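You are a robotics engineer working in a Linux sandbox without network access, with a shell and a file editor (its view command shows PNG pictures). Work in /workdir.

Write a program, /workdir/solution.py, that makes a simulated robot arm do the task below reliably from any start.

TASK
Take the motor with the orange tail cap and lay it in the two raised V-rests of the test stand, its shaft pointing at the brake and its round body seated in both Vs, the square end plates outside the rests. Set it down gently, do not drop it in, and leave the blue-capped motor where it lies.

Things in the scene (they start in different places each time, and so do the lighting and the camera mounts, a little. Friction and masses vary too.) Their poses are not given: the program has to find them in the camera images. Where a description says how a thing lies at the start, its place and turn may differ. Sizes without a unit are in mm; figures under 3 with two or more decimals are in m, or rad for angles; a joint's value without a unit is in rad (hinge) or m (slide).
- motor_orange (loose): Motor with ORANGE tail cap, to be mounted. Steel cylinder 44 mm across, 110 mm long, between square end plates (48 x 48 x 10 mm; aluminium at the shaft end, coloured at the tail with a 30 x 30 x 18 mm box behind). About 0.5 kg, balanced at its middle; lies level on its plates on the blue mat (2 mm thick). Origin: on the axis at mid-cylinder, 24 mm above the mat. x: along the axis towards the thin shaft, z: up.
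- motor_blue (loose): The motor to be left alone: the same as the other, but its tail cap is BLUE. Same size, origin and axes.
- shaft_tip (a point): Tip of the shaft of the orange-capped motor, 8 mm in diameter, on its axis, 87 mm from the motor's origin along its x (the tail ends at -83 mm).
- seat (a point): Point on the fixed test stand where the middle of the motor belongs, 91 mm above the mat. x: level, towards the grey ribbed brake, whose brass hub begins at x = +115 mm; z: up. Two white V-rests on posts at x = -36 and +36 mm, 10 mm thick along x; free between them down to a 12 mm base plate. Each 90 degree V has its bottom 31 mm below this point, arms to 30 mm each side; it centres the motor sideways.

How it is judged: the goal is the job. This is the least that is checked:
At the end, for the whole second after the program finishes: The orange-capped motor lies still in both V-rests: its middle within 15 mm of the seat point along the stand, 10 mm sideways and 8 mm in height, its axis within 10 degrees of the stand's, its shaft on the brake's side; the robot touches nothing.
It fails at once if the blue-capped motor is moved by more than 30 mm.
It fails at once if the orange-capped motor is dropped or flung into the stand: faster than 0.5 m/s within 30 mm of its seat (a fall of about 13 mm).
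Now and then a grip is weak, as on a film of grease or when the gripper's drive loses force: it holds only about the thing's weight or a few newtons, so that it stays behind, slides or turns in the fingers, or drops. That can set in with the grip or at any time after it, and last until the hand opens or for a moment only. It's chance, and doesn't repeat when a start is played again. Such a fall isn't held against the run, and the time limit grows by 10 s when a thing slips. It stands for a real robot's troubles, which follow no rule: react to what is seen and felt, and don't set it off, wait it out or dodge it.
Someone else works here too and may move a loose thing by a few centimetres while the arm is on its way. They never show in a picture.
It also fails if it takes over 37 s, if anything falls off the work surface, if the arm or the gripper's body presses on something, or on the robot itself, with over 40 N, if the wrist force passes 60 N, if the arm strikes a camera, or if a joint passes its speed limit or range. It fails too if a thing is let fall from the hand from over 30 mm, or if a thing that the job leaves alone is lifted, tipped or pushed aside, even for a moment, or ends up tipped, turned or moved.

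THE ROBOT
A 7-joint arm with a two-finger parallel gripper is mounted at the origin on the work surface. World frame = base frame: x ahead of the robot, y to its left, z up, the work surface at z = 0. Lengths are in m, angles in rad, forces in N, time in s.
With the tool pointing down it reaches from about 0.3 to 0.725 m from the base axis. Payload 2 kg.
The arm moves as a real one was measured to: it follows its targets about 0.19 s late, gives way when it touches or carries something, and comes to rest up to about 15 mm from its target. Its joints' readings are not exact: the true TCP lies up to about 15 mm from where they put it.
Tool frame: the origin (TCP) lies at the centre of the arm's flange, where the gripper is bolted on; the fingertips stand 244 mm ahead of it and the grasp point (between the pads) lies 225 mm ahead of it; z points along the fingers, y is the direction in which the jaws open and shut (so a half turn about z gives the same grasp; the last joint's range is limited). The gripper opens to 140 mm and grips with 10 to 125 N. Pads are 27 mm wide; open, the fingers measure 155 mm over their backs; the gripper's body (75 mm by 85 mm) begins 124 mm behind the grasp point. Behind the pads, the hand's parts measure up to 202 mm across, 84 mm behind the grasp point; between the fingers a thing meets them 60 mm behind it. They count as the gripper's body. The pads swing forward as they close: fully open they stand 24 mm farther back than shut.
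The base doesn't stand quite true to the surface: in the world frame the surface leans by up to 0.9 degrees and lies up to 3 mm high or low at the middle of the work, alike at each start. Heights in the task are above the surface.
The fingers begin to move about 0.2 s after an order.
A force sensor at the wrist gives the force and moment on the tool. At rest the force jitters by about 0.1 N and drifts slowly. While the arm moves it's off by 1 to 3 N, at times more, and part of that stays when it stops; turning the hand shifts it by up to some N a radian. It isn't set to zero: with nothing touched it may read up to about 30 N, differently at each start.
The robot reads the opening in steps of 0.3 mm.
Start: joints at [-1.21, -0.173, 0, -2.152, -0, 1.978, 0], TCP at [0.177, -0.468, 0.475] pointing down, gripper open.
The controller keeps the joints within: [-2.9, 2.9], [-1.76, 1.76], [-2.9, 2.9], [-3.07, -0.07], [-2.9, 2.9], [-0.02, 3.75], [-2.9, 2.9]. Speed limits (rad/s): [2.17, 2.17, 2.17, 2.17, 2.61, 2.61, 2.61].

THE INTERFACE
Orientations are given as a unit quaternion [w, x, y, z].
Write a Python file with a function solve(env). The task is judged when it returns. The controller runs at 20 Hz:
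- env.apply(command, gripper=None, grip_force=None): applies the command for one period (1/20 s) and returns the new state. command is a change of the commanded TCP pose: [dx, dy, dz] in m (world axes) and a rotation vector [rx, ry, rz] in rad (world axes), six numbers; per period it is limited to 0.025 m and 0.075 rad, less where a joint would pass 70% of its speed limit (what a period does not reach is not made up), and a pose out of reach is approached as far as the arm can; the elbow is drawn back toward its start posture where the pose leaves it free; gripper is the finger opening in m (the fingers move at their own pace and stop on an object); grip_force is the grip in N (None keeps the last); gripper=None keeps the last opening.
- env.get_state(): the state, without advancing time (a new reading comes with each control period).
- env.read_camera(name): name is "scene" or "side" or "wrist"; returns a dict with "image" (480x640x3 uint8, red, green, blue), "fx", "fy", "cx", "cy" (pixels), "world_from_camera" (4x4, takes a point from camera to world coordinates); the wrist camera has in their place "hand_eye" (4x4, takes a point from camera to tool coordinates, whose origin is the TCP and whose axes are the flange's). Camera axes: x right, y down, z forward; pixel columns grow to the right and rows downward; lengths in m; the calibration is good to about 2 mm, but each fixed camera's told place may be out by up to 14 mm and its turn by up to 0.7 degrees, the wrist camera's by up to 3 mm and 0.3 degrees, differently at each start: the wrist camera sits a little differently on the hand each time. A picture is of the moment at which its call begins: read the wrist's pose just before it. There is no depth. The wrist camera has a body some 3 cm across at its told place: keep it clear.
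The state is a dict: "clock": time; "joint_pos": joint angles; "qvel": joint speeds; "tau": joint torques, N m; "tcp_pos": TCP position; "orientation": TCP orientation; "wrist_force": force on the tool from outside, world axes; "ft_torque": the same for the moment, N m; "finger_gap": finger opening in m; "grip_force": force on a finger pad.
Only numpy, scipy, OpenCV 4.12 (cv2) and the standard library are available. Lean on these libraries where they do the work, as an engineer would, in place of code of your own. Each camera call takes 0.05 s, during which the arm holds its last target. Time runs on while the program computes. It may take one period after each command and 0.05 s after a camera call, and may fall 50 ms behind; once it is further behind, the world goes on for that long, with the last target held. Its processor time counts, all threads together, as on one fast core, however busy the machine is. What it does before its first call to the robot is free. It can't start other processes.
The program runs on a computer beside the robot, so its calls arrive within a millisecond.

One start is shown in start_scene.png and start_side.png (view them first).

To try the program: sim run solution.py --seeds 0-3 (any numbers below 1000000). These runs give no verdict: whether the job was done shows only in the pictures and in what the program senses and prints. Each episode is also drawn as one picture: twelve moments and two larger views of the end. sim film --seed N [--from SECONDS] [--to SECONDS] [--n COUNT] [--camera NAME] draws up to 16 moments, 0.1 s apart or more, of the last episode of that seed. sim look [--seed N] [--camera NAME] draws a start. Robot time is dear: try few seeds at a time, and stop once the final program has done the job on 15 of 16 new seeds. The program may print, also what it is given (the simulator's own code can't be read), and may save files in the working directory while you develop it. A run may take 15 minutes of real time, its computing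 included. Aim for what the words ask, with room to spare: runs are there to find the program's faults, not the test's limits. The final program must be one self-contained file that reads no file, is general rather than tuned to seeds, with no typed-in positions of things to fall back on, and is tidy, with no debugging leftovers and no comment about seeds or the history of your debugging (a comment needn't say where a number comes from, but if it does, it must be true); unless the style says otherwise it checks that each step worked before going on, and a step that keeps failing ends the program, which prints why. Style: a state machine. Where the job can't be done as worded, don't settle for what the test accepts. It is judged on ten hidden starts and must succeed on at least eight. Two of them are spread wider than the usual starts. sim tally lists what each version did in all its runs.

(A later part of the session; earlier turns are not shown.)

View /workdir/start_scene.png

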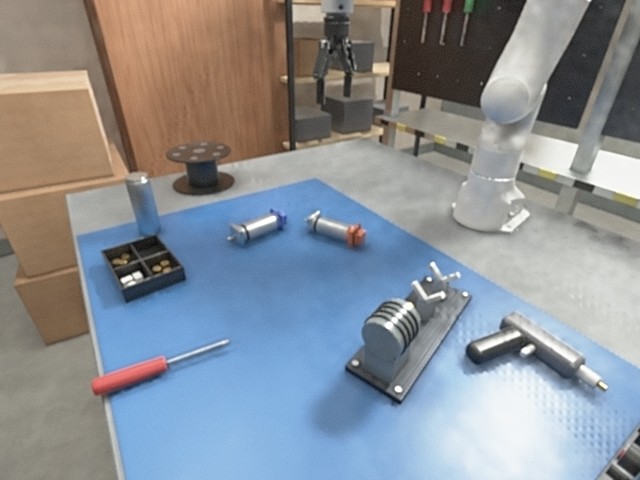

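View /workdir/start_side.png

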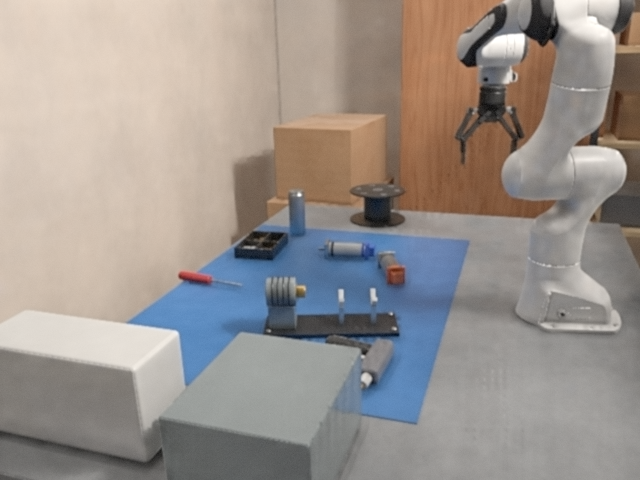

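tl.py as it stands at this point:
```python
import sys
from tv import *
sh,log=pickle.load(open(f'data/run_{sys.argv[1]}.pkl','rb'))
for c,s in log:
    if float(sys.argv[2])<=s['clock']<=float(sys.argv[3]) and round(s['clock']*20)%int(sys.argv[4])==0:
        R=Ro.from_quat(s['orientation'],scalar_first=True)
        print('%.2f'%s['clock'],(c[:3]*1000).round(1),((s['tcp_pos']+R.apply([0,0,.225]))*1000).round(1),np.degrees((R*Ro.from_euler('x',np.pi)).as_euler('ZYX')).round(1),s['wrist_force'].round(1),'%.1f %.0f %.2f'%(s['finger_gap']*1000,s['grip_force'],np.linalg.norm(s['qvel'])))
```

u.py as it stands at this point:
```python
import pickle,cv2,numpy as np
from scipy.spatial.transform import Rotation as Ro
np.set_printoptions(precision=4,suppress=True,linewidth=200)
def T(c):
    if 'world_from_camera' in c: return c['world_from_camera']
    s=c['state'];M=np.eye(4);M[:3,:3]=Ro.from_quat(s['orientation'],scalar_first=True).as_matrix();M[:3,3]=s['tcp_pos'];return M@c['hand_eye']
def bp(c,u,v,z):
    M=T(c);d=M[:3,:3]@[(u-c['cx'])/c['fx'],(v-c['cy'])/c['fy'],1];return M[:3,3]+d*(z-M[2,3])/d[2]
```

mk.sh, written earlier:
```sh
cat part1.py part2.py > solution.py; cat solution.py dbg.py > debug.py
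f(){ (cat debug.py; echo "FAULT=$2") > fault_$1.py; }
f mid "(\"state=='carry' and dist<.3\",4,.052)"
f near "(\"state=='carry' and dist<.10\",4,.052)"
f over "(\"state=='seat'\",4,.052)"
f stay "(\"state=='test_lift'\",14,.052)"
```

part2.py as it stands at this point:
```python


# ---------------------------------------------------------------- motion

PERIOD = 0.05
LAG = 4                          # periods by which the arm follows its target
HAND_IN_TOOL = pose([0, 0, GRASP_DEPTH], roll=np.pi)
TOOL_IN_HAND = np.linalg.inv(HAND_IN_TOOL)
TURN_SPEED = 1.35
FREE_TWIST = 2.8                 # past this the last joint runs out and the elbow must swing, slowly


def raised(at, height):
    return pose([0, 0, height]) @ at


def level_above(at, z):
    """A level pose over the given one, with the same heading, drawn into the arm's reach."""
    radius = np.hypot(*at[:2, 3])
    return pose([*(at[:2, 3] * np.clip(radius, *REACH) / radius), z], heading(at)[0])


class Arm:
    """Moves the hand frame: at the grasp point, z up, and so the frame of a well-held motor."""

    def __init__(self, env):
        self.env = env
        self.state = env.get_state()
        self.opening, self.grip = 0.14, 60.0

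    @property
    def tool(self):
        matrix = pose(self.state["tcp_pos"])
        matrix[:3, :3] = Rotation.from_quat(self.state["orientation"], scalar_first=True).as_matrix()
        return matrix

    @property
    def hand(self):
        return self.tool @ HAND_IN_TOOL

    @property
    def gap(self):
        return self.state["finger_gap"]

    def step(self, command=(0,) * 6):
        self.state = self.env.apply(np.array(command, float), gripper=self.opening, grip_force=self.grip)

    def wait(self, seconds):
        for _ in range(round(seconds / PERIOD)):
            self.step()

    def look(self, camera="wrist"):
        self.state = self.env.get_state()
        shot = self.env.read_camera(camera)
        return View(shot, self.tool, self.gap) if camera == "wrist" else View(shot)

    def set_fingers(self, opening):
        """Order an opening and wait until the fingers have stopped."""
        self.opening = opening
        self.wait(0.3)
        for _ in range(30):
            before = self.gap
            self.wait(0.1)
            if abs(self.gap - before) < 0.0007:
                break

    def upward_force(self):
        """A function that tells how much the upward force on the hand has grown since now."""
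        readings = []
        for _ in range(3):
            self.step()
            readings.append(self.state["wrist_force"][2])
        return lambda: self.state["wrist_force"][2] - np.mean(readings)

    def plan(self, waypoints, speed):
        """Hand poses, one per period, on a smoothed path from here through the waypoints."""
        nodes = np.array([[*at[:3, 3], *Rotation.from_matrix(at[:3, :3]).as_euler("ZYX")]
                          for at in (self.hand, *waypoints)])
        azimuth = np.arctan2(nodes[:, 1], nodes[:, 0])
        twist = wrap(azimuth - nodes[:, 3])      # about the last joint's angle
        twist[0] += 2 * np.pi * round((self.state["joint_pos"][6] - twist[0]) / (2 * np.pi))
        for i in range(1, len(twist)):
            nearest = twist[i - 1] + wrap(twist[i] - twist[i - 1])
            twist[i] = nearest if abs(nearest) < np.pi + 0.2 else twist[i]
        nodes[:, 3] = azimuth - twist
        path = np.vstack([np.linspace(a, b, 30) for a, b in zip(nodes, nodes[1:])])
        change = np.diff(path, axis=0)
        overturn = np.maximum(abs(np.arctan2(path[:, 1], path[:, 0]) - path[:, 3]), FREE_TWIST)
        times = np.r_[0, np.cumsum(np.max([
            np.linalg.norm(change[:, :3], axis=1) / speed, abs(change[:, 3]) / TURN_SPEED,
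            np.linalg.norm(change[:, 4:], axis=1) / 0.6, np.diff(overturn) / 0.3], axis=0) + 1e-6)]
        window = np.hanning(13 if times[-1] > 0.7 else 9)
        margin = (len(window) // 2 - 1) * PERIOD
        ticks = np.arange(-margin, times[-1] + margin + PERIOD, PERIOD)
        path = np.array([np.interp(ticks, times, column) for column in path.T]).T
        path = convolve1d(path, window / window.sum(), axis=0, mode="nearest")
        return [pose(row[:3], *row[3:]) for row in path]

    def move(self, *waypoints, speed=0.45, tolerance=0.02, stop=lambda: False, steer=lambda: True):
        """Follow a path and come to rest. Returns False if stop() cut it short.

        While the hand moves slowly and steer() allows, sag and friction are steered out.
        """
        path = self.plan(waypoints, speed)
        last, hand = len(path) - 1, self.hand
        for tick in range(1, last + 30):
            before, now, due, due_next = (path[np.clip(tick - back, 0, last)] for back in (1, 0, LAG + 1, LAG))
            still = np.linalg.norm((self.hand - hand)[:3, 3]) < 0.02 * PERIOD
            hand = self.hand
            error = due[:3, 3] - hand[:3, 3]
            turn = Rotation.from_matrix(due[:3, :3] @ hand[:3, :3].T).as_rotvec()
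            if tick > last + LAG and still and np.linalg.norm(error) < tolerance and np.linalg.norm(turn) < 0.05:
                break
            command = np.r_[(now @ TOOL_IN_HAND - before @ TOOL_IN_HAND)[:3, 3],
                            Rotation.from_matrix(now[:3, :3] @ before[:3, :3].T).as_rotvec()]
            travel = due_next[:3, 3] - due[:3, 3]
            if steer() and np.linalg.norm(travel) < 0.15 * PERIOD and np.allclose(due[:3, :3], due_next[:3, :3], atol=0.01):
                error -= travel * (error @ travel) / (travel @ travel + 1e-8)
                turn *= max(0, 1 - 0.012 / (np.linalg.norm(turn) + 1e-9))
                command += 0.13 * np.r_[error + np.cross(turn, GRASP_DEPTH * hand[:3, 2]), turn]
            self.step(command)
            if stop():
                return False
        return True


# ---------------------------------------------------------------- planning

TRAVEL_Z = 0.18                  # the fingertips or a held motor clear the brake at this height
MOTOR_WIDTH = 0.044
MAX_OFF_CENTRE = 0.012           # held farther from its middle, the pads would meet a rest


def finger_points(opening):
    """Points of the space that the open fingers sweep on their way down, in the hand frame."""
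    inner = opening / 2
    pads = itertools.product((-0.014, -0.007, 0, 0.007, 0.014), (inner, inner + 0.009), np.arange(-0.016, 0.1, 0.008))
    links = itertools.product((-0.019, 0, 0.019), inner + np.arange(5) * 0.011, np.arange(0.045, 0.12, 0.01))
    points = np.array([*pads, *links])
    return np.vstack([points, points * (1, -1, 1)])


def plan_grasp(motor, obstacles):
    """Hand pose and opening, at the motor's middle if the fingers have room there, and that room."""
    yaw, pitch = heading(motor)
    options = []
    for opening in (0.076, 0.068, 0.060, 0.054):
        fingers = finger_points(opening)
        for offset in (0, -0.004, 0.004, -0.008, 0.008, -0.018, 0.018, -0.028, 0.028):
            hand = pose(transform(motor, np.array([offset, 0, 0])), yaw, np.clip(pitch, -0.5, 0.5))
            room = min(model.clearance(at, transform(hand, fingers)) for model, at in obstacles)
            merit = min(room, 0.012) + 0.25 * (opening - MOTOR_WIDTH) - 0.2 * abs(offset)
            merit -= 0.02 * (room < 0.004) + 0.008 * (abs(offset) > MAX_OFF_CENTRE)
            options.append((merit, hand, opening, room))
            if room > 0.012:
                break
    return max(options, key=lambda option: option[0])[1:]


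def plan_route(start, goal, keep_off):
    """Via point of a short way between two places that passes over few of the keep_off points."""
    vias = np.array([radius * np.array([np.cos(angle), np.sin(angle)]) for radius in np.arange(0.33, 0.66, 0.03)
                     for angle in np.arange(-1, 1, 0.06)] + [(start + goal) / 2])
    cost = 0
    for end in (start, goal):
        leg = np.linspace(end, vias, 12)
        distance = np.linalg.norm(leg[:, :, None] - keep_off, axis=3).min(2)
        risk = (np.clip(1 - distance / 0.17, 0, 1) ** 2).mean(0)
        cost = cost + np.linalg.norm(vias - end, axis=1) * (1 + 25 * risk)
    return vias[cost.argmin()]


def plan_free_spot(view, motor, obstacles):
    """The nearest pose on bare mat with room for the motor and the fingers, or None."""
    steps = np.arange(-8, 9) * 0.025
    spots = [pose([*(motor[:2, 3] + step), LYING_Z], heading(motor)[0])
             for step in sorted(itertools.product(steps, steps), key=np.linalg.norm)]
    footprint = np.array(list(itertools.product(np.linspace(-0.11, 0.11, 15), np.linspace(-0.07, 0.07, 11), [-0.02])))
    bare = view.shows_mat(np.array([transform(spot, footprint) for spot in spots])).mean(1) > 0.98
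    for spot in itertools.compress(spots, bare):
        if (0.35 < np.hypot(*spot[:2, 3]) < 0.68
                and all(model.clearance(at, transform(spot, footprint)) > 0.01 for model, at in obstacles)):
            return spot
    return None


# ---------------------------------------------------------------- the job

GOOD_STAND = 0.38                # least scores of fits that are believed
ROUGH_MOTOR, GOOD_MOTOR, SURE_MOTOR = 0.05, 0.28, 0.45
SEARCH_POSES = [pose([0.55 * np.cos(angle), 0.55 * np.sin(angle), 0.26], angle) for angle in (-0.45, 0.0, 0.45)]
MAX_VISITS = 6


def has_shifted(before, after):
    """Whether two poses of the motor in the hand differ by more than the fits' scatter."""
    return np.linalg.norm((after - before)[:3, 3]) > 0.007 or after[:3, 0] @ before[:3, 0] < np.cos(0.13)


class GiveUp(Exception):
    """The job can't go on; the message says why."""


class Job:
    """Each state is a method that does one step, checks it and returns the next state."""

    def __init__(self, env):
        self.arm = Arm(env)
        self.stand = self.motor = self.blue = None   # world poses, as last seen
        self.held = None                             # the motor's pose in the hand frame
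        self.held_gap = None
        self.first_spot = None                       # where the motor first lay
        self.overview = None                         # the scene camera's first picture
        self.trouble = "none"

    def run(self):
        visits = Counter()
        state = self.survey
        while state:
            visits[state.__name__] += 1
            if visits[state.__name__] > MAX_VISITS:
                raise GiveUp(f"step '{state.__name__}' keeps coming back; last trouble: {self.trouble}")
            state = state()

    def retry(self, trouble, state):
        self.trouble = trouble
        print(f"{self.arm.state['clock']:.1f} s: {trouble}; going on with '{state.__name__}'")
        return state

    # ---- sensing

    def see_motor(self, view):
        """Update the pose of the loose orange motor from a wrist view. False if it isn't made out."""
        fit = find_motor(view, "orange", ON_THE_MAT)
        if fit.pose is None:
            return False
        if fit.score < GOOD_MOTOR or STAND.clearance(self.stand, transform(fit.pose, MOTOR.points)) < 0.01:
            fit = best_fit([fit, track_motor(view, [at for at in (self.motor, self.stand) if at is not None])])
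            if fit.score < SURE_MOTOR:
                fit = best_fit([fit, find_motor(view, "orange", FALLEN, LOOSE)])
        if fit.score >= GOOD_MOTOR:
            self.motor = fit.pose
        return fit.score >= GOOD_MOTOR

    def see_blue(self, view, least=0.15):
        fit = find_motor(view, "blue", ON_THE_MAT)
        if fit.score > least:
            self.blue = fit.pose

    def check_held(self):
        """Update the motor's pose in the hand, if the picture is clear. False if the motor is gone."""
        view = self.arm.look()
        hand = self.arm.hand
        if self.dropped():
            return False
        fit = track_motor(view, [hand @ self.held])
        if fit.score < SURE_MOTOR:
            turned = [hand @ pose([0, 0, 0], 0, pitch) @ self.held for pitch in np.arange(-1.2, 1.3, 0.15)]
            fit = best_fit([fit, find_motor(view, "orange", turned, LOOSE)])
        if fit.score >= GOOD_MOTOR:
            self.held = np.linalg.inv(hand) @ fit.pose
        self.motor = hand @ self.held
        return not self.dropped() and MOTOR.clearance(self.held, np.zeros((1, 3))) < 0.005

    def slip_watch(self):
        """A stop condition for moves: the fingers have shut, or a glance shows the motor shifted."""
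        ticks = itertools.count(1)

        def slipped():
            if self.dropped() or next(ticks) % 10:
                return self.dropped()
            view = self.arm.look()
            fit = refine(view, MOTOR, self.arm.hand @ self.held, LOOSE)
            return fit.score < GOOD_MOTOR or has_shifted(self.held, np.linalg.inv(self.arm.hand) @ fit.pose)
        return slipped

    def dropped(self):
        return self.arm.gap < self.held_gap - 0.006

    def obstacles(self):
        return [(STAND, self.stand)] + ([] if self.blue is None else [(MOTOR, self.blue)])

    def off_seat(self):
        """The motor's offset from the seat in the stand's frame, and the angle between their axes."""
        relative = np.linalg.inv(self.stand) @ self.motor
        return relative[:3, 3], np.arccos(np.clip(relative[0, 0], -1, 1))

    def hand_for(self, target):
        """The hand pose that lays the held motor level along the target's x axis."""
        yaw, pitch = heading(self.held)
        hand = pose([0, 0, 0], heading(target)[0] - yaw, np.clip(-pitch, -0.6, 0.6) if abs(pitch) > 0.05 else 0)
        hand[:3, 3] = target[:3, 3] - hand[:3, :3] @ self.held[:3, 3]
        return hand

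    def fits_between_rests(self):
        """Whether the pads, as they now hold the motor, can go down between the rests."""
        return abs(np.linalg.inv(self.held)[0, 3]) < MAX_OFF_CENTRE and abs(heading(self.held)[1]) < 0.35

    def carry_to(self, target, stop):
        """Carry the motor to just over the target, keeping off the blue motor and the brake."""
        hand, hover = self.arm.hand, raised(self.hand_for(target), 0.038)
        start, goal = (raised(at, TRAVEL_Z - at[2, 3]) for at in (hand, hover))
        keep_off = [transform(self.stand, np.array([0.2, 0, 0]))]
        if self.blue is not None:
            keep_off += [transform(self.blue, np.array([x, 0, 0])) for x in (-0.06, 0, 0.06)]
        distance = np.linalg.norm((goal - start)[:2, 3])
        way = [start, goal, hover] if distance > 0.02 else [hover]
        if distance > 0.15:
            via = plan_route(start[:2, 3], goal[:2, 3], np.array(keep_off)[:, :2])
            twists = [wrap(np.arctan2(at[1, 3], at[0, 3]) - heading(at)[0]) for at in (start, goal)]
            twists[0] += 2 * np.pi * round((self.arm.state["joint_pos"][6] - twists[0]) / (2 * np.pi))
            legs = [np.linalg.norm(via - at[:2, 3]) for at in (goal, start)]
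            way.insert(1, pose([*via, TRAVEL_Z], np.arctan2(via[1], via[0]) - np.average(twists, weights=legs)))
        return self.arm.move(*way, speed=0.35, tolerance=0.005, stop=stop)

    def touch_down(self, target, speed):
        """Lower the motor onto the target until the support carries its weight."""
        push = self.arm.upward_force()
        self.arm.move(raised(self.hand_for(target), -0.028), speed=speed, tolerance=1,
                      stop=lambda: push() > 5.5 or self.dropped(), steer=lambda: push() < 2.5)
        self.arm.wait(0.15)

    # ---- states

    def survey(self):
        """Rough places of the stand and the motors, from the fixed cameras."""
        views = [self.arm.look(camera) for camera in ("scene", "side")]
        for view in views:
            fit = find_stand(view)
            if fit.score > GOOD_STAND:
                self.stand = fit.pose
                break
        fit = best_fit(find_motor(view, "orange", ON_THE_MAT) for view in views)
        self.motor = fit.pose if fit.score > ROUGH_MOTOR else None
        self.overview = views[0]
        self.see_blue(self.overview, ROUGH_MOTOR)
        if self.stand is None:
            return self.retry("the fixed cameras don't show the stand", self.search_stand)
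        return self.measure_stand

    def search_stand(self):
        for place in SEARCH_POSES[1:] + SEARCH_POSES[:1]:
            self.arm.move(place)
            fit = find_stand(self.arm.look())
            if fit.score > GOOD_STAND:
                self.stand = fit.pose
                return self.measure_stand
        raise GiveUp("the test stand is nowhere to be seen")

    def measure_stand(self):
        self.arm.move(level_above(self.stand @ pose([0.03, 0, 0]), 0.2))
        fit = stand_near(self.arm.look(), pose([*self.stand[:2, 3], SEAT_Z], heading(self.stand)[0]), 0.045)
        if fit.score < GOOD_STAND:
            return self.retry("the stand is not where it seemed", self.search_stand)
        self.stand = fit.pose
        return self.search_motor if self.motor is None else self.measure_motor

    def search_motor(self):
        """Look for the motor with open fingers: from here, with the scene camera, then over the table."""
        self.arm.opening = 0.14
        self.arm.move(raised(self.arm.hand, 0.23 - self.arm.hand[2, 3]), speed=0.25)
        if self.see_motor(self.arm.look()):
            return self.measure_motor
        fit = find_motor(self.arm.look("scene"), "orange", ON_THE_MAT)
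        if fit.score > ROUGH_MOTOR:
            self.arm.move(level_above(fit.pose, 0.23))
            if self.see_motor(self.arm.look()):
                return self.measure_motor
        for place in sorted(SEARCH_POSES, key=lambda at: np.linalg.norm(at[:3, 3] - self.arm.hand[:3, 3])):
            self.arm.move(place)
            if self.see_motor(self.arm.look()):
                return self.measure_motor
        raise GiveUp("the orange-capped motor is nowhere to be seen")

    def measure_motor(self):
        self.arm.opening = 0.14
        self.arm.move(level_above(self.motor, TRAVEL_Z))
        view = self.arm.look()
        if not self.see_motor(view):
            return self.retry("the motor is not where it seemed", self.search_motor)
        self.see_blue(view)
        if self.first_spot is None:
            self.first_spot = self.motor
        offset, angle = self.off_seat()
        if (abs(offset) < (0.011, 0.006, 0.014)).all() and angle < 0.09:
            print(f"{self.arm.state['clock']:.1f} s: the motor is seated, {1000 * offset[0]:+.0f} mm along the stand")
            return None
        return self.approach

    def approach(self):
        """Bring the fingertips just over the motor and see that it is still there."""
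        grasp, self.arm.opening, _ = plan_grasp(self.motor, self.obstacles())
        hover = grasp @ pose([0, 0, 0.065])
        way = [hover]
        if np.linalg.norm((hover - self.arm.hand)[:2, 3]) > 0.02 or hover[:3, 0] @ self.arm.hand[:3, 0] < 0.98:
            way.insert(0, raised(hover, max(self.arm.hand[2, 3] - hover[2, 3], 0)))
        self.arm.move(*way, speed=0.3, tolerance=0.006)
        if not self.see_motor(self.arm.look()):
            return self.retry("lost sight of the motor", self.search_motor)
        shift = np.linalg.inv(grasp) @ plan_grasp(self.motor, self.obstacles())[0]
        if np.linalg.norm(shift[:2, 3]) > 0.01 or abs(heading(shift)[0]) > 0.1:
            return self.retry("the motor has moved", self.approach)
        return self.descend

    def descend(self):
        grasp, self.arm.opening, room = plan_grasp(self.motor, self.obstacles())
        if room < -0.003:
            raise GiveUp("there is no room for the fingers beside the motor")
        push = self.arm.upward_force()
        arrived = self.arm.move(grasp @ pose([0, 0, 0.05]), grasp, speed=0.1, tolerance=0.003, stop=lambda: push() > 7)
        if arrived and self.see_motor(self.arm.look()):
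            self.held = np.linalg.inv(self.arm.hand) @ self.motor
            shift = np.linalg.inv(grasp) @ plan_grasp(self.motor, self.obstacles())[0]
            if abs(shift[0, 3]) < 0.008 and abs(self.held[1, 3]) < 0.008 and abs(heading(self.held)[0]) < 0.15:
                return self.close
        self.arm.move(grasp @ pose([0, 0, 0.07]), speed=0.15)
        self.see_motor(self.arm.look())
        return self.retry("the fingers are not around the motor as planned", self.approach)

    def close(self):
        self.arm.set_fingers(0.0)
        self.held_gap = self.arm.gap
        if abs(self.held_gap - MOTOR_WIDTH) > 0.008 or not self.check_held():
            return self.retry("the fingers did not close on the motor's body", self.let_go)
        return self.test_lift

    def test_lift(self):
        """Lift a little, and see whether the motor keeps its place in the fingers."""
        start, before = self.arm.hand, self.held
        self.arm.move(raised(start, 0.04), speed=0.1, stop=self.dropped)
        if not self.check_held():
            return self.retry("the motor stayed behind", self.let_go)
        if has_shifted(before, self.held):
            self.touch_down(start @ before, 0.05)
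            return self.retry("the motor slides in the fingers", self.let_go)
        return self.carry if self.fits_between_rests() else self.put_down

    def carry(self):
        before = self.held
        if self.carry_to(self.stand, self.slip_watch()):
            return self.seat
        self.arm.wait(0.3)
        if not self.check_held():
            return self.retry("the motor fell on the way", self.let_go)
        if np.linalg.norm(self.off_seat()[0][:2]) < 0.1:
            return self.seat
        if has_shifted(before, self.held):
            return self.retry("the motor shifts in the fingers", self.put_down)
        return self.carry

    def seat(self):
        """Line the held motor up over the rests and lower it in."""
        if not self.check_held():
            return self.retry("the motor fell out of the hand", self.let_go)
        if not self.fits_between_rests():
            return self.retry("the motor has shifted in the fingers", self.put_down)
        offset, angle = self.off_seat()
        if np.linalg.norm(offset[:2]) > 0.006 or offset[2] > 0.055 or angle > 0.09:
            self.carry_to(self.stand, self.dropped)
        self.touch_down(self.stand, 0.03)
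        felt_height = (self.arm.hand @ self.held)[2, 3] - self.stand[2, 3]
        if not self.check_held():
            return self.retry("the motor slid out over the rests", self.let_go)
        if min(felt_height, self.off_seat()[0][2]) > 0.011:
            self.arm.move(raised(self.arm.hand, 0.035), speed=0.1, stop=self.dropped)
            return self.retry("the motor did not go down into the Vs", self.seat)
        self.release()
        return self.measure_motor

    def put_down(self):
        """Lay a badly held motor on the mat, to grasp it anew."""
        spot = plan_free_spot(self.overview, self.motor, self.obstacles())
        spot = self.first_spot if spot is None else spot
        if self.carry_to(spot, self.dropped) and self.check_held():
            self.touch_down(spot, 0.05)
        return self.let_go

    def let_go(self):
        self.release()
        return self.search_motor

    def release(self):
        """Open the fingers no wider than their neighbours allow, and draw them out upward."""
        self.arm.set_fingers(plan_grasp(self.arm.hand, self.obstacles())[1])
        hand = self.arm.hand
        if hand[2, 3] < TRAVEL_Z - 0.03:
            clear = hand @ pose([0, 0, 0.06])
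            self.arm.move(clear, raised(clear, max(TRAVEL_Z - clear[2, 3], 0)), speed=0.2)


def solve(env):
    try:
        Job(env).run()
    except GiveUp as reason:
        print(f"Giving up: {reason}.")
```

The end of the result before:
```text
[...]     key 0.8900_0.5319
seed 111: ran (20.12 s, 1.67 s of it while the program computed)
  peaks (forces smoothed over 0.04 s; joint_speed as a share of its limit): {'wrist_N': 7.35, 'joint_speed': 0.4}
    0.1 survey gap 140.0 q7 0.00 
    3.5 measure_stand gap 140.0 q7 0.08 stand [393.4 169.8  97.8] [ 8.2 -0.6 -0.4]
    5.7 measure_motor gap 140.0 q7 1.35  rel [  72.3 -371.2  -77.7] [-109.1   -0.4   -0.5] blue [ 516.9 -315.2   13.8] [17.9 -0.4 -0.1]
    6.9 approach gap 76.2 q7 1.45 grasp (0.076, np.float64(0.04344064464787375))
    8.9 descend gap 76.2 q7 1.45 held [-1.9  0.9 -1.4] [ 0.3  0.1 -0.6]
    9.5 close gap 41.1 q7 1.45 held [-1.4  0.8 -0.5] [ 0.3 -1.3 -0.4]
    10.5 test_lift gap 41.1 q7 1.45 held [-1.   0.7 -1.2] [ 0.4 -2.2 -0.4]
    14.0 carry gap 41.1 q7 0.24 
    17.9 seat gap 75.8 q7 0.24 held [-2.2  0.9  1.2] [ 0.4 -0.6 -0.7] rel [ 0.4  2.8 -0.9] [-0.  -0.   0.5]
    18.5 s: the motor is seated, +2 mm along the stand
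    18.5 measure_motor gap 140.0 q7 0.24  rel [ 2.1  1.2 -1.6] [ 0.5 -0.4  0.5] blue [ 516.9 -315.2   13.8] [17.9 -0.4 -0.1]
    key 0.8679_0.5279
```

```bash
cd /workdir; python3 tl.py 0.8583_0.5089 11.2 14 1; echo;  python3 tl.py 0.8729_0.5291 10.6 13 2; echo; python3 tl.py 0.8583_0.5089 4 10 4; python3 -c "
import pickle,numpy as np
for k in ['0.8583_0.5089','0.8660_0.5230']:
  sh,log=pickle.load(open(f'data/run_{k}.pkl','rb'));q=np.array([s['joint_pos'] for c,s in log]);print(q.min(0).round(3),q.max(0).round(3))
  f=np.array([s['wrist_force'] for c,s in log]);n=np.linalg.norm(f-f[0],axis=1);print([(round(log[i][1]['clock'],2),round(n[i])) for i in np.argsort(-n)[:5]])"; sim film --seed 103 --from 11.3 --to 13.6 --n 12 --camera wrist
```

```text
11.24 [ 0.2  0.1 -0. ] [ 552.3 -131.3   28.4] [170.4   0.   -0.3] [ 1.6 -0.5 17. ] 76.2 0 0.23
11.29 [ 0.2  0.1 -0. ] [ 552.5 -131.5   27.3] [170.4   0.1  -0.3] [ 1.7 -0.9 16.9] 76.2 0 0.19
11.34 [ 0.2  0.2 -0.2] [ 552.7 -131.8   26.3] [170.3   0.1  -0.3] [ 1.4 -0.1 16.9] 76.2 0 0.16
11.44 [0. 0. 0.] [ 553.2 -131.9   24.7] [170.3   0.2  -0.4] [ 1.6 -0.4 17.3] 76.2 0 0.13
11.49 [0. 0. 0.] [ 553.3 -131.9   24.1] [170.3   0.2  -0.4] [ 1.8 -0.5 16.9] 76.2 0 0.10
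11.54 [0. 0. 0.] [ 553.4 -131.8   23.5] [170.3   0.2  -0.5] [ 1.7 -0.8 17.6] 76.2 0 0.10
11.59 [0. 0. 0.] [ 553.6 -131.7   23. ] [170.3   0.2  -0.5] [ 1.2 -0.2 17. ] 76.2 0 0.10
11.64 [0. 0. 0.] [ 553.8 -131.6   22.4] [170.3   0.3  -0.5] [ 1.6 -0.3 17. ] 66.0 0 0.10
11.69 [0. 0. 0.] [ 554.  -131.5   21.9] [170.3   0.3  -0.5] [ 1.4 -0.5 18.4] 53.7 1 0.11
11.74 [0. 0. 0.] [ 554.6 -130.8   22. ] [170.4   0.3  -0.6] [-8.   1.1 49.1] 42.0 45 0.20
11.79 [0. 0. 0.] [ 555.5 -130.8   23.2] [170.6   0.5  -0.6] [ 2.  -1.  15.1] 41.4 60 0.11
11.84 [0. 0. 0.] [ 555.2 -130.5   22.7] [170.6   0.4  -0.7] [ 1.6 -0.8 14.1] 41.4 60 0.14
11.89 [0. 0. 0.] [ 555.1 -130.6   22.4] [170.7   0.4  -0.7] [ 2.7 -1.  15.6] 41.4 60 0.12
11.99 [0.  0.  0.2] [ 555.1 -130.6   22.4] [170.8   0.4  -0.8] [ 1.4 -0.4 18. ] 41.4 60 0.09
12.04 [-0.   0.   0.8] [ 555.1 -130.7   22.4] [170.8   0.3  -0.8] [ 1.5 -0.8 17.7] 41.4 60 0.08
12.09 [0.  0.  1.9] [ 555.1 -130.7   22.4] [170.8   0.3  -0.8] [ 1.7 -0.7 17.3] 41.4 60 0.08
12.14 [0.  0.  3.1] [ 555.  -130.8   22.4] [170.9   0.3  -0.8] [ 2.1 -0.5 16.3] 41.4 60 0.08
12.19 [0.  0.  4.2] [ 554.9 -131.    22.4] [171.    0.3  -0.8] [ 1.9 -0.4 15. ] 41.4 60 0.09
12.24 [0.  0.1 4.8] [ 554.6 -131.5   22.6] [171.1   0.2  -0.7] [ 1.7 -0.4 13.4] 41.4 60 0.13
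12.29 [0.1 0.1 5. ] [ 554.3 -132.2   23.1] [171.1   0.2  -0.5] [ 1.4 -0.5 12.9] 41.4 59 0.19
12.34 [0.1 0.2 5. ] [ 554.3 -132.9   24.2] [171.2   0.2  -0.3] [ 1.2 -1.  13.1] 41.4 59 0.24
12.39 [0.1 0.3 4.8] [ 554.6 -133.4   26.1] [171.2   0.2  -0.1] [ 1.8  0.2 12.4] 41.4 59 0.28
12.44 [0.  0.3 4.2] [ 555.4 -133.9   28.9] [171.2   0.3   0. ] [ 3.3  0.5 13.3] 41.1 59 0.31
12.49 [-0.1  0.3  3.1] [ 556.7 -134.5   32.5] [171.2   0.6   0.1] [ 2.1  1.1 12.7] 41.1 59 0.33
12.54 [-0.2  0.3  1.9] [ 558.2 -135.1   36.9] [171.2   0.8   0.2] [ 2.5  0.2 13.4] 40.8 59 0.34
12.59 [-0.3  0.4  0.8] [ 559.4 -135.4   41.5] [171.2   1.1   0.2] [ 2.5 -0.8 12.8] 40.4 59 0.33
12.64 [-0.4  0.4  0.2] [ 560.3 -135.3   45.9] [171.2   1.3   0.1] [ 2.4 -1.6 13.9] 40.4 59 0.30
12.69 [-0.5  0.4  0. ] [ 560.9 -134.7   49.7] [171.1   1.4   0. ] [ 2.3 -0.4 14.5] 40.1 59 0.24
12.74 [-0.5  0.3  0. ] [ 561.5 -134.1   53. ] [171.1   1.5  -0.2] [ 1.   0.1 24.2] 39.2 58 0.20
12.79 [-0.6  0.3  0. ] [ 568.7 -135.    62.8] [171.1   2.5  -0.3] [ 7.9 -6.4 28.8] 22.4 5 0.65
12.89 [0. 0. 0.] [ 574.2 -131.3   78.4] [171.    3.3  -1.4] [ 0.9 -0.6 20.6] 0.0 0 0.23
12.94 [0. 0. 0.] [ 571.6 -129.9   78.2] [170.9   3.   -1.7] [ 1.  -0.4 19.9] 0.0 0 0.12
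12.99 [0. 0. 0.] [ 568.4 -129.5   75.7] [170.9   2.7  -1.7] [ 1.7 -0.7 17.4] 0.0 0 0.13
13.04 [0. 0. 0.] [ 564.8 -129.1   72.7] [170.8   2.3  -1.7] [ 1.8  0.2 17.1] 0.0 0 0.12
13.09 [0. 0. 0.] [ 561.8 -128.6   70.1] [170.8   1.9  -1.7] [ 1.7 -1.1 16.9] 9.8 0 0.09
13.14 [0. 0. 0.] [ 559.8 -128.2   68.2] [170.8   1.7  -1.7] [ 0.8 -0.1 16.9] 22.4 0 0.06
13.19 [0. 0. 0.] [ 558.6 -127.9   67.1] [170.8   1.6  -1.6] [ 1.  -0.2 16.9] 34.8 0 0.03
13.24 [0. 0. 0.] [ 558.1 -127.7   66.6] [170.8   1.5  -1.6] [ 1.7 -0.3 16.6] 47.4 0 0.01
13.29 [0. 0. 0.] [ 558.  -127.5   66.5] [170.9   1.5  -1.6] [ 1.8 -0.3 17.4] 59.7 0 0.01
13.34 [0. 0. 0.] [ 558.1 -127.4   66.5] [170.9   1.5  -1.6] [ 1.9 -0.5 17.3] 72.4 0 0.00
13.39 [0. 0. 0.] [ 558.1 -127.4   66.5] [170.9   1.5  -1.6] [ 1.9 -0.5 17.3] 75.8 0 0.00
13.44 [0. 0. 0.] [ 558.1 -127.4   66.5] [170.9   1.5  -1.6] [ 1.9 -0.6 17.3] 75.8 0 0.00
13.49 [0. 0. 0.] [ 558.1 -127.4   66.5] [170.9   1.5  -1.6] [ 1.5 -0.6 17.1] 75.8 0 0.00
13.54 [0. 0. 0.] [ 558.1 -127.4   66.5] [170.9   1.5  -1.6] [ 1.7 -0.7 17.1] 75.8 0 0.00
13.59 [-0.  -0.   0.4] [ 558.1 -127.4   66.5] [170.9   1.5  -1.6] [ 1.7 -0.8 17.1] 75.8 0 0.00
13.64 [-0.  -0.   1.6] [ 558.1 -127.4   66.5] [170.9   1.5  -1.6] [ 1.8 -0.6 17.3] 75.8 0 0.00
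13.69 [-0.1 -0.1  3.7] [ 558.  -127.4   66.5] [170.9   1.5  -1.6] [ 1.8 -0.7 17.3] 75.8 0 0.01
13.74 [-0.2 -0.1  6.2] [ 558.  -127.5   66.4] [170.9   1.5  -1.6] [ 1.7 -1.  17.5] 75.8 0 0.05
13.79 [-0.2 -0.2  8.4] [ 557.7 -127.9   66.5] [170.9   1.4  -1.5] [ 1.8 -0.4 16.1] 75.8 0 0.12
13.84 [-0.2 -0.2  9.6] [ 557.5 -129.    67.1] [170.9   1.4  -1.2] [ 2.1 -0.9 15.7] 75.8 0 0.24
13.89 [-0.2 -0.  10. ] [ 557.4 -130.4   69.2] [170.9   1.4  -0.8] [ 1.7 -0.9 14.8] 75.8 0 0.41
13.94 [-0.2  0.1 10. ] [ 557.2 -131.7   73.3] [171.    1.3  -0.5] [ 0.8  0.1 14.3] 75.8 0 0.59
13.99 [-0.2 -0.1 10. ] [ 557.3 -132.7   79.7] [171.    1.2  -0.2] [ 0.3 -0.2 14.8] 75.8 0 0.75

10.60 [0. 0. 0.] [ 455.1 -307.5   24.1] [172.4  -0.6  -0.5] [ 14.6   9.8 -18.2] 66.0 0 0.03
10.70 [0. 0. 0.] [ 455.5 -307.2   24.3] [172.4  -0.5  -0.6] [ 8.8 10.2  5.5] 42.0 40 0.12
10.80 [0. 0. 0.] [ 455.8 -307.2   24.6] [172.4  -0.4  -0.6] [ 13.7  10.1 -16.6] 41.1 61 0.04
11.00 [0.  0.  0.8] [ 455.8 -307.2   24.6] [172.3  -0.4  -0.7] [ 13.7  10.3 -15. ] 41.1 62 0.02
11.10 [ 0.  -0.   3.1] [ 455.8 -307.2   24.6] [172.3  -0.4  -0.7] [ 13.8  10.  -16.3] 41.1 61 0.02
11.20 [-0.   0.   4.8] [ 455.9 -307.2   24.7] [172.3  -0.4  -0.7] [ 14.8   9.9 -19.8] 41.1 61 0.02
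11.30 [-0.  0.  5.] [ 456.  -307.2   24.9] [172.3  -0.3  -0.7] [ 14.3  10.1 -23.5] 41.1 61 0.02
11.40 [-0.1  0.   4.2] [ 457.1 -307.6   27. ] [172.3  -0.1  -0.7] [ 14.6  10.3 -23.8] 41.1 61 0.07
11.50 [-0.3  0.1  1.9] [ 458.8 -308.1   32.6] [172.3   0.2  -0.6] [ 14.3  10.8 -23.5] 41.1 61 0.19
11.60 [-0.4  0.1  0.2] [ 459.7 -308.1   40.4] [172.3   0.4  -0.6] [ 15.1   9.1 -22.5] 41.1 61 0.21
11.70 [-0.4  0.1  0. ] [ 460.2 -308.1   47.4] [172.3   0.6  -0.6] [ 15.1  10.1 -22.4] 41.1 61 0.15
11.80 [-0.4  0.1  0.4] [ 460.4 -308.2   51.4] [172.3   0.7  -0.7] [ 14.8  10.3 -21.7] 41.1 61 0.07
12.00 [0.  0.  0.2] [ 459.2 -308.    52.3] [172.2   0.6  -0.8] [ 14.6   9.9 -22.5] 41.1 61 0.02
12.10 [ 0.2 -0.   2.4] [ 459.1 -308.    52.4] [172.2   0.6  -0.8] [ 14.5  10.3 -22.3] 41.1 56 0.01
12.20 [ 0.2 -0.   7.3] [ 459.3 -307.9   53.5] [172.2   0.6  -0.8] [ 13.8  10.7 -16.7] 41.4 24 0.07
12.30 [0. 0. 0.] [ 462.9 -308.9   64.6] [172.3   1.1  -0.7] [ 16.8   8.7 -18.7] 13.6 0 0.47
12.40 [0. 0. 0.] [ 464.2 -308.3   80.2] [172.3   1.3  -0.8] [ 15.   10.4 -17. ] 0.0 0 0.34
12.50 [0. 0. 0.] [ 463.9 -308.2   89. ] [172.3   1.5  -0.8] [ 15.2  10.4 -17.7] 0.0 0 0.14
12.70 [0. 0. 0.] [ 463.1 -308.4   91.2] [172.2   1.5  -0.9] [ 14.5  10.  -18.4] 0.0 0 0.02
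12.80 [0. 0. 0.] [ 463.  -308.3   91.2] [172.2   1.5  -0.9] [ 14.7   9.9 -18.2] 0.0 0 0.02
12.90 [0. 0. 0.] [ 463.1 -308.1   91.2] [172.2   1.5  -0.9] [ 14.6  10.2 -18.3] 22.4 0 0.01
13.00 [0. 0. 0.] [ 463.2 -308.    91.2] [172.2   1.5  -0.9] [ 14.5  10.1 -18.4] 47.4 0 0.02

4.01 [-0.9 -4.4 -0.3] [590.7 202.7 197.9] [14.1 -0.4 -0.4] [ 2.3  1.2 16.5] 140.0 0 0.33
4.21 [-0.9 -6.  -0.3] [593.5 190.2 196.2] [ 6.2 -0.2 -0.4] [ 3.1  1.2 18.5] 140.0 0 0.88
4.41 [-0.8 -6.  -0.3] [591.8 167.  195. ] [-7.5  0.2 -0.6] [ 3.9 -0.1 18.2] 140.0 0 1.10
4.61 [-0.8 -6.  -0.3] [586.2 141.4 194.6] [-22.8   0.6  -0.9] [ 2.6  0.9 18.1] 140.0 0 1.15
4.81 [-0.7 -6.  -0.3] [579.7 116.9 194.2] [-38.2   0.7  -1.4] [ 4.4 -0.8 17.8] 140.0 0 1.15
5.01 [-0.7 -6.1 -0.3] [574.4  92.9 193.4] [-53.6   0.6  -1.8] [ 2.7  0.2 17.8] 140.0 0 1.15
5.21 [-0.7 -6.1 -0.3] [571.   69.5 191.9] [-69.1   0.3  -1.8] [ 4.7 -0.  17. ] 140.0 0 1.15
5.41 [-0.7 -6.1 -0.3] [568.   46.8 190.3] [-84.5  -0.   -1.8] [ 3.9  1.  17.5] 140.0 0 1.15
5.61 [-0.7 -6.1 -0.3] [565.3  24.  188.9] [-99.9  -0.3  -1.6] [ 2.4 -0.2 17.2] 140.0 0 1.14
5.81 [-0.8 -6.2 -0.3] [562.8  -0.2 187.5] [-115.4   -0.5   -1.3] [ 3.2 -1.9 16.7] 140.0 0 1.13
6.01 [-0.8 -6.2 -0.3] [560.4 -24.9 186.1] [-130.9   -0.5   -1. ] [ 2.5 -0.1 16.9] 140.0 0 1.13
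6.21 [-0.7 -5.3 -0.3] [558.  -49.6 184.6] [-146.3   -0.6   -0.7] [ 2.1 -0.7 18.7] 140.0 0 1.11
6.41 [-0.4 -2.6 -0.1] [555.6 -72.4 183.4] [-160.1   -0.5   -0.4] [ 2.3 -0.4 16.7] 140.0 0 0.84
6.61 [-0.2 -1.7 -0.1] [553.9 -86.3 182.6] [-168.8   -0.4   -0.3] [ 1.5 -1.4 16.3] 140.0 0 0.47
6.81 [-0.2 -1.6 -0.1] [552.9 -94.2 182.3] [-173.9   -0.4   -0.3] [ 1.  -0.6 18. ] 140.0 0 0.84
7.01 [-0.2 -1.6 -0.1] [ 550.5 -101.9  182.6] [-176.3   -0.4   -0.2] [ 2.7 -1.3 16.9] 140.0 0 1.97
7.21 [-0.2 -1.4 -0.1] [ 548.3 -101.2  183.8] [-177.7   -0.2   -0.4] [ 2.5 -0.8 17.3] 140.0 0 2.11
7.41 [-0.1 -0.4 -0. ] [ 545.9 -101.3  183.5] [-179.8   -0.2   -0.9] [ 2.4 -1.  17. ] 140.0 0 1.83
7.61 [ 0.1  0.3 -0.3] [ 545.8 -101.7  183.2] [178.5  -0.1  -1.1] [ 2.  -1.1 17.7] 140.0 0 1.21
7.81 [-0.  -1.4 -0.2] [ 546.2 -100.7  181.1] [175.1   0.2  -1.7] [ 1.8 -1.2 17.9] 140.0 0 1.04
8.01 [-0.1 -1.4  0.1] [ 547.4 -105.2  178.5] [172.2   0.3  -0.9] [ 1.8 -0.6 17.8] 140.0 0 0.46
8.21 [-0.1 -0.6  0.5] [ 546.1 -115.2  175.9] [170.4   0.3   0.3] [ 1.3 -1.6 17.7] 140.0 0 0.18
8.41 [-0.1  0.3  0.5] [ 546.  -121.8  176.6] [169.8   0.4   1. ] [ 1.3 -0.6 17.8] 140.0 0 0.05
8.82 [ 0.4 -0.9 -5.8] [ 547.7 -122.3  179.3] [169.7   0.7   1. ] [ 1.6 -0.1 17.1] 140.0 0 0.02
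9.02 [  1.2  -2.7 -14. ] [ 548.8 -117.3  172.8] [169.1   0.5   0.1] [ 1.9 -0.3 20. ] 105.2 0 0.83
9.22 [ 0.2 -0.3 -2.1] [ 552.9 -115.8  133.8] [169.3   0.3  -1.2] [ 2.2  0.6 16.1] 76.2 0 1.28
9.42 [ 0.4 -0.6  0.1] [ 547.7 -127.2   99.5] [169.2  -0.9  -0.1] [ 1.3 -1.2 13.8] 76.2 0 0.37
9.62 [ 0.6 -0.2 -0.4] [ 547.4 -132.    93.4] [169.3  -1.    0.5] [ 1.1 -0.7 16.8] 76.2 0 0.09
9.82 [ 0.3  0.  -0.4] [ 551.5 -133.4   93.4] [169.6  -0.6   0.4] [ 1.4 -1.  18. ] 76.2 0 0.15
[-1.21  -0.48  -1.487 -2.465 -0.125  1.979 -0.017] [ 1.168  0.492  0.599 -1.786  0.562  2.407  2.884]
[(11.74, 34), (19.86, 31), (12.79, 14), (21.51, 7), (12.74, 7)]
[-1.21  -0.655 -0.86  -2.697 -0.271  1.945 -0.02 ] [ 0.607  0.765  0.611 -1.557  0.604  2.319  2.884]
[(11.55, 24), (14.4, 8), (16.15, 7), (16.95, 6), (17.0, 6)]
picture: /workdir/pics/part_0_103.png
```

```bash
cd /workdir; python3 -c "
from u import *
for k,a,b in [('0.8583_0.5089',6,12),('0.8660_0.5230',5.6,11.5),('0.8729_0.5291',6,11)]:
  sh,log=pickle.load(open(f'data/run_{k}.pkl','rb'));print(k)
  for c,s in log[::4]:
    if a<s['clock']<b:
      y=Ro.from_quat(s['orientation'],scalar_first=True).as_euler('ZYX')[0];p=s['tcp_pos'];print('%.1f twist %.3f'%(s['clock'],(np.arctan2(p[1],p[0])-y)%(2*np.pi)),s['joint_pos'].round(3),np.abs(s['qvel']).max().round(2))
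"
```

```text
0.8583_0.5089
6.2 twist 2.408 [-0.047  0.072 -0.033 -2.031  0.007  2.087  2.403] 1.12
6.4 twist 2.619 [-0.067  0.069 -0.056 -2.039  0.008  2.097  2.614] 0.93
6.6 twist 2.766 [-0.081  0.069 -0.072 -2.044  0.009  2.103  2.76 ] 0.54
6.8 twist 2.851 [-0.081  0.069 -0.086 -2.045  0.01   2.106  2.845] 0.3
7.0 twist 2.887 [ 0.08   0.069 -0.267 -2.047  0.024  2.106  2.87 ] 1.35
7.2 twist 2.910 [ 0.362  0.069 -0.557 -2.055  0.048  2.106  2.877] 1.49
7.4 twist 2.940 [ 0.654  0.077 -0.858 -2.064  0.083  2.106  2.882] 1.48
7.6 twist 2.967 [ 0.853  0.099 -1.069 -2.067  0.121  2.106  2.882] 0.68
7.8 twist 3.017 [ 1.012  0.143 -1.244 -2.071  0.192  2.106  2.883] 0.81
8.0 twist 3.071 [ 1.102  0.212 -1.351 -2.072  0.266  2.106  2.884] 0.33
8.2 twist 3.100 [ 1.12   0.264 -1.388 -2.072  0.303  2.106  2.884] 0.19
8.4 twist 3.107 [ 1.12   0.286 -1.4   -2.07   0.312  2.106  2.884] 0.04
8.8 twist 3.109 [ 1.128  0.288 -1.413 -2.067  0.314  2.106  2.884] 0.01
9.0 twist 3.118 [ 1.119  0.294 -1.402 -2.067  0.329  2.106  2.884] 0.29
9.2 twist 3.117 [ 0.995  0.339 -1.278 -2.083  0.416  2.15   2.828] 0.78
9.4 twist 3.104 [ 0.882  0.422 -1.172 -2.097  0.493  2.196  2.765] 0.33
9.6 twist 3.097 [ 0.858  0.453 -1.151 -2.097  0.506  2.208  2.75 ] 0.04
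9.8 twist 3.090 [ 0.844  0.453 -1.14  -2.092  0.509  2.214  2.743] 0.09
10.1 twist 3.084 [ 0.818  0.453 -1.113 -2.084  0.509  2.223  2.738] 0.03
10.3 twist 3.084 [ 0.812  0.453 -1.106 -2.083  0.509  2.226  2.738] 0.04
10.5 twist 3.083 [ 0.799  0.453 -1.089 -2.083  0.509  2.236  2.737] 0.17
10.7 twist 3.081 [ 0.766  0.454 -1.042 -2.096  0.525  2.27   2.726] 0.27
10.9 twist 3.079 [ 0.72   0.467 -0.984 -2.115  0.547  2.314  2.708] 0.31
11.1 twist 3.075 [ 0.669  0.486 -0.925 -2.127  0.562  2.354  2.695] 0.27
11.3 twist 3.074 [ 0.632  0.492 -0.886 -2.128  0.562  2.373  2.694] 0.13
11.5 twist 3.074 [ 0.61   0.492 -0.862 -2.128  0.562  2.384  2.694] 0.07
11.7 twist 3.073 [ 0.597  0.49  -0.847 -2.127  0.559  2.391  2.694] 0.11
12.0 twist 3.066 [ 0.58   0.481 -0.83  -2.127  0.548  2.393  2.694] 0.06
0.8660_0.5230
5.7 twist 2.095 [-0.317  0.068  0.01  -2.032  0.013  2.095  2.088] 1.05
5.9 twist 2.307 [-0.338  0.115 -0.027 -1.978  0.013  2.095  2.299] 1.06
6.1 twist 2.519 [-0.357  0.168 -0.062 -1.914  0.013  2.092  2.51 ] 1.03
6.3 twist 2.703 [-0.374  0.221 -0.093 -1.846  0.018  2.076  2.691] 0.73
6.5 twist 2.820 [-0.378  0.261 -0.119 -1.795  0.03   2.063  2.8  ] 0.39
6.7 twist 2.894 [-0.338  0.287 -0.186 -1.763  0.063  2.052  2.854] 0.65
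6.9 twist 2.957 [-0.2    0.319 -0.362 -1.737  0.138  2.036  2.87 ] 0.99
7.1 twist 3.018 [-0.049  0.367 -0.556 -1.71   0.23   2.015  2.876] 0.9
7.3 twist 3.071 [ 0.061  0.423 -0.707 -1.68   0.316  1.991  2.878] 0.56
7.5 twist 3.097 [ 0.108  0.461 -0.777 -1.658  0.359  1.977  2.88 ] 0.19
7.9 twist 3.108 [ 0.13   0.481 -0.808 -1.642  0.376  1.966  2.882] 0.02
8.1 twist 3.113 [ 0.13   0.488 -0.814 -1.632  0.385  1.958  2.883] 0.15
8.3 twist 3.135 [ 0.113  0.546 -0.82  -1.582  0.435  1.945  2.884] 0.42
8.5 twist 3.159 [ 0.087  0.636 -0.799 -1.572  0.484  1.98   2.883] 0.46
8.7 twist 3.167 [ 0.078  0.702 -0.786 -1.572  0.508  2.017  2.88 ] 0.15
8.9 twist 3.160 [ 0.076  0.708 -0.786 -1.571  0.516  2.027  2.871] 0.07
9.1 twist 3.148 [ 0.071  0.706 -0.786 -1.568  0.523  2.034  2.855] 0.07
9.4 twist 3.141 [ 0.07   0.703 -0.786 -1.568  0.527  2.037  2.846] 0.01
9.6 twist 3.140 [ 0.07   0.703 -0.786 -1.568  0.529  2.038  2.845] 0.03
9.8 twist 3.140 [ 0.07   0.703 -0.776 -1.583  0.541  2.065  2.836] 0.21
10.0 twist 3.140 [ 0.069  0.707 -0.758 -1.619  0.559  2.107  2.822] 0.2
10.2 twist 3.138 [ 0.062  0.725 -0.741 -1.641  0.578  2.144  2.807] 0.16
10.4 twist 3.135 [ 0.052  0.747 -0.729 -1.645  0.592  2.164  2.797] 0.08
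10.6 twist 3.134 [ 0.049  0.752 -0.728 -1.645  0.595  2.168  2.794] 0.01
10.8 twist 3.135 [ 0.049  0.752 -0.727 -1.645  0.597  2.168  2.794] 0.01
11.0 twist 3.136 [ 0.047  0.753 -0.723 -1.644  0.599  2.169  2.794] 0.02
11.2 twist 3.136 [ 0.043  0.76  -0.72  -1.638  0.6    2.17   2.794] 0.03
11.4 twist 3.136 [ 0.041  0.764 -0.719 -1.634  0.601  2.17   2.794] 0.01
0.8729_0.5291
6.1 twist 2.025 [-0.13   0.029 -0.104 -2.078 -0.     2.093  2.024] 0.96
6.3 twist 2.216 [-0.178  0.006 -0.135 -2.113 -0.     2.108  2.216] 0.95
6.5 twist 2.406 [-0.231 -0.008 -0.163 -2.134 -0.     2.12   2.407] 0.95
6.7 twist 2.587 [-0.286 -0.012 -0.187 -2.144 -0.     2.129  2.587] 0.79
6.9 twist 2.702 [-0.33  -0.012 -0.196 -2.146 -0.     2.133  2.703] 0.35
7.1 twist 2.741 [-0.341 -0.012 -0.196 -2.146 -0.     2.134  2.741] 0.11
7.5 twist 2.764 [-0.35  -0.012 -0.182 -2.15  -0.     2.137  2.764] 0.03
7.7 twist 2.758 [-0.369 -0.012 -0.181 -2.15  -0.     2.144  2.758] 0.19
7.9 twist 2.717 [-0.409  0.021 -0.183 -2.164  0.001  2.208  2.716] 0.58
8.1 twist 2.706 [-0.419  0.103 -0.182 -2.21   0.015  2.328  2.696] 0.45
8.3 twist 2.707 [-0.419  0.153 -0.178 -2.218  0.02   2.369  2.694] 0.06
8.5 twist 2.700 [-0.424  0.154 -0.173 -2.214  0.026  2.37   2.683] 0.07
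8.7 twist 2.690 [-0.434  0.154 -0.165 -2.205  0.03   2.37   2.67 ] 0.05
9.0 twist 2.684 [-0.446  0.154 -0.154 -2.202  0.031  2.37   2.662] 0.02
9.2 twist 2.684 [-0.452  0.154 -0.148 -2.202  0.031  2.37   2.662] 0.04
9.4 twist 2.682 [-0.46   0.159 -0.139 -2.202  0.032  2.37   2.66 ] 0.08
9.6 twist 2.681 [-0.468  0.188 -0.128 -2.203  0.038  2.384  2.654] 0.2
9.8 twist 2.679 [-0.478  0.232 -0.118 -2.206  0.045  2.429  2.648] 0.23
10.0 twist 2.678 [-0.487  0.271 -0.109 -2.208  0.049  2.466  2.644] 0.15
10.2 twist 2.678 [-0.494  0.285 -0.101 -2.208  0.049  2.477  2.644] 0.03
10.6 twist 2.678 [-0.501  0.285 -0.094 -2.208  0.049  2.479  2.644] 0.02
10.8 twist 2.679 [-0.505  0.283 -0.09  -2.208  0.05   2.48   2.643] 0.03
```

```bash
cd /workdir; python3 - <<'E'
s=open('part2.py').read()
s=s.replace('''        self.arm.set_fingers(0.0)
''','''        for self.arm.opening in np.arange(MOTOR_WIDTH + 0.008, MOTOR_WIDTH - 0.006, -0.0015):   # meet it slowly
            self.arm.step()
        self.arm.set_fingers(0.0)
'''.replace("for self.arm.opening in","for opening in").replace("            self.arm.step()","            self.arm.opening = opening\n            self.arm.step()"))
s=s.replace("[:3, 3]) < 0.02 * PERIOD","[:3, 3]) < min(4 * tolerance, 0.02) * PERIOD")
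s=s.replace("self.arm.move(grasp @ pose([0, 0, 0.05]), grasp, speed=0.1, tolerance=0.003, stop=lambda: push() > 7)","self.arm.move(grasp @ pose([0, 0, 0.05]), grasp @ pose([0, 0, 0.001]),\n                                speed=0.1, tolerance=0.003, stop=lambda: push() > 7)")
s=s.replace('''    def see_blue(self, view, least=0.15):
        fit = find_motor(view, "blue", ON_THE_MAT)''','''    def see_blue(self, views, least=0.15):
        fit = best_fit(find_motor(view, "blue", ON_THE_MAT) for view in views)''').replace("self.see_blue(self.overview, ","self.see_blue(views, ").replace("self.see_blue(view)","self.see_blue([view])")
open('part2.py','w').write(s)
E
sh mk.sh
(cat debug.py; cat <<'E'
_hs=has_shifted; _c=[0]
def has_shifted(a,b):
    _c[0]+=1
    if _c[0] in (5,6): print('FAULT shift'); return True
    return _hs(a,b)
E
) > fault_slide.py
for x in "over 17" "slide 13" "near 9"; do set -- $x; sim run fault_$1.py --seeds $2 | grep -v -e printed -e 'find_motor (1,' -e track_ | awk '/^seed|peaks/{print;next} /FAULT/{p=1} p'; done
```

```text
seed 17: ran (18.51 s, 1.36 s of it while the program computed)
  peaks (forces smoothed over 0.04 s; joint_speed as a share of its limit): {'wrist_N': 8.15, 'joint_speed': 0.68}
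    FAULT at 13.25
    13.8 s: the motor slid out over the rests; going on with 'let_go'
    13.8 seat gap 42.0 q7 0.30 held [-14.6  -1.8 -48.5] [-0.  -0.  -1.9] rel [-6.8  0.4 -2.4] [ 0.3  0.5 -1.9]
    15.3 let_go gap 75.8 q7 0.30 
          #15 find_motor (36, False) [551.9 148.7  35.6] [ 3.6 -0.   0.1] 0.13 (0.13s)
          #15 find_motor (2, True) [551.2 143.   96.9] [-2.3 -0.8 -2.4] 0.60 (0.11s)
    16.1 search_motor gap 140.0 q7 0.30 
          #16 find_motor (36, False) [556.3 136.   35.1] [-2.8 -0.4 -0. ] 0.15 (0.12s)
          #16 find_motor (2, True) [550.4 143.6  97.8] [-2.   0.7 -1.2] 0.61 (0.10s)
    17.0 s: the motor is seated, -6 mm along the stand
    17.0 measure_motor gap 140.0 q7 0.30  rel [-6.2 -0.4 -1.4] [ 0.2  1.5 -1.3] blue [ 574.3 -309.8   13.8] [-3.5 -0.6  0. ]
    key 0.8788_0.4998
seed 17 drawn, picture: /workdir/pics/film_54_17.png
1 run
seed 13: ran (36.34 s, 2.09 s of it while the program computed)
  peaks (forces smoothed over 0.04 s; joint_speed as a share of its limit): {'wrist_N': 14.44, 'joint_speed': 0.61}; upsets: ['motor_orange was moved 32 mm at 2.2 s']
    FAULT shift
    FAULT shift
    14.8 s: the motor shifts in the fingers; going on with 'put_down'
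    14.8 carry gap 41.1 q7 1.11 
    18.1 put_down gap 41.1 q7 0.83 
    20.1 let_go gap 75.8 q7 0.83 
          #14 find_motor (36, False) [ 335.4 -140.6   27.5] [-69.2  -0.3  -0. ] 0.55 (0.18s)
    20.9 search_motor gap 140.0 q7 0.83 
          #15 find_motor (36, False) [ 335.4 -139.4   28. ] [-68.9  -0.1  -0.1] 0.57 (0.13s)
    21.7 measure_motor gap 140.0 q7 0.83  rel [ -70.5 -516.9  -76.3] [-63.3   0.3  -0.1] blue [518.   -7.   25.2] [ 6.3 -0.7 -0.2]
          #16 find_motor (36, False) [ 335.3 -136.7   27.2] [-68.5  -0.1  -0.3] 0.56 (0.18s)
    22.7 approach gap 76.2 q7 0.83 grasp (0.076, np.float64(0.05415537277006474))
          #17 find_motor (36, False) [ 335.  -135.3   26.6] [-68.3   0.1  -0.1] 0.59 (0.14s)
    24.6 descend gap 76.2 q7 0.82 held [-0.4  0.8 -4. ] [ 0.2  0.3 -0.4]
    25.6 close gap 40.8 q7 0.81 held [-0.4  1.9 -2.2] [0.3 0.4 0.1]
    26.6 test_lift gap 40.8 q7 0.81 held [-0.4  2.  -2.4] [ 0.5 -0.9 -0.6]
    30.3 carry gap 40.8 q7 0.81 
    34.1 seat gap 75.8 q7 0.81 held [-0.3  2.  -2.4] [ 0.   0.1 -0.4] rel [-0.2  0.3 -2.3] [-0.  -0.2 -0.3]
          #28 find_motor (36, False) [461.6 360.   42.5] [-12.7  -0.2   0. ] 0.11 (0.17s)
          #28 find_motor (2, True) [458.4 368.1  97.6] [-5.7 -0.8 -0.6] 0.65 (0.14s)
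    34.8 s: the motor is seated, +2 mm along the stand
    34.8 measure_motor gap 140.0 q7 0.80  rel [ 2.4 -0.3 -3.3] [-0.1 -0.6 -0.2] blue [518.   -7.   25.2] [ 6.3 -0.7 -0.2]
    key 0.8822_0.5134
seed 13 drawn, picture: /workdir/pics/film_55_13.png
1 run
seed 9: ran (31.42 s, 1.77 s of it while the program computed)
  peaks (forces smoothed over 0.04 s; joint_speed as a share of its limit): {'wrist_N': 6.55, 'joint_speed': 0.56}; upsets: ['motor_orange was moved 22 mm at 2.1 s']
    FAULT at 13.5667
    14.4 s: the motor fell on the way; going on with 'let_go'
    14.4 carry gap 0.0 q7 0.06 
    15.1 let_go gap 75.8 q7 0.05 
          #14 find_motor (36, False) [520.3 102.3  23.4] [-53.7   0.    0. ] 0.51 (0.18s)
    16.0 search_motor gap 140.0 q7 0.03 
          #15 find_motor (36, False) [521.5 102.4  28.4] [-53.3  -0.3  -0. ] 0.52 (0.16s)
          #15 find_motor (2, True) [521.5 102.4  28.3] [-53.3  -0.5  -0. ] 0.53 (0.14s)
    17.6 measure_motor gap 140.0 q7 1.08  rel [-146.8   14.3  -68.2] [-65.3  -0.2  -0.5] blue [ 464.6 -294.    19.4] [-25.5  -0.1  -0.1]
          #16 find_motor (36, False) [520.  104.6  28.6] [-53.3  -0.3   0.1] 0.52 (0.18s)
    19.1 approach gap 76.2 q7 1.14 grasp (0.076, np.float64(0.012403369646320078))
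          #17 find_motor (36, False) [518.9 105.6  29. ] [-52.8  -0.5   0. ] 0.58 (0.17s)
    20.6 descend gap 76.2 q7 1.15 held [ 2.2 -0.2  0. ] [ 0.4 -0.5  0.7]
    21.7 close gap 41.1 q7 1.15 held [ 2.5  1.7 -1.6] [ 0.6 -2.4  0.9]
    22.8 test_lift gap 41.1 q7 1.15 held [ 2.3  1.8 -0.7] [ 0.6 -1.5 -0.4]
    25.4 carry gap 41.1 q7 -0.01 
    29.3 seat gap 75.8 q7 -0.02 held [ 2.   1.6 -0.1] [0.3 0.8 2.7] rel [ 0.3  1.7 -0.4] [0.  1.3 2.6]
          #26 find_motor (36, False) [673.9 122.4  38.9] [12.9  0.   0.1] 0.15 (0.12s)
          #26 find_motor (2, True) [668.7 118.9  96.5] [12.1 -0.4  1.2] 0.61 (0.14s)
    29.9 s: the motor is seated, +1 mm along the stand
    29.9 measure_motor gap 140.0 q7 -0.02  rel [ 1.4 -0.  -1.5] [0.1 0.2 1.2] blue [ 464.6 -294.    19.4] [-25.5  -0.1  -0.1]
    key 0.8645_0.5176
seed 9 drawn, picture: /workdir/pics/film_56_9.png
1 run
```

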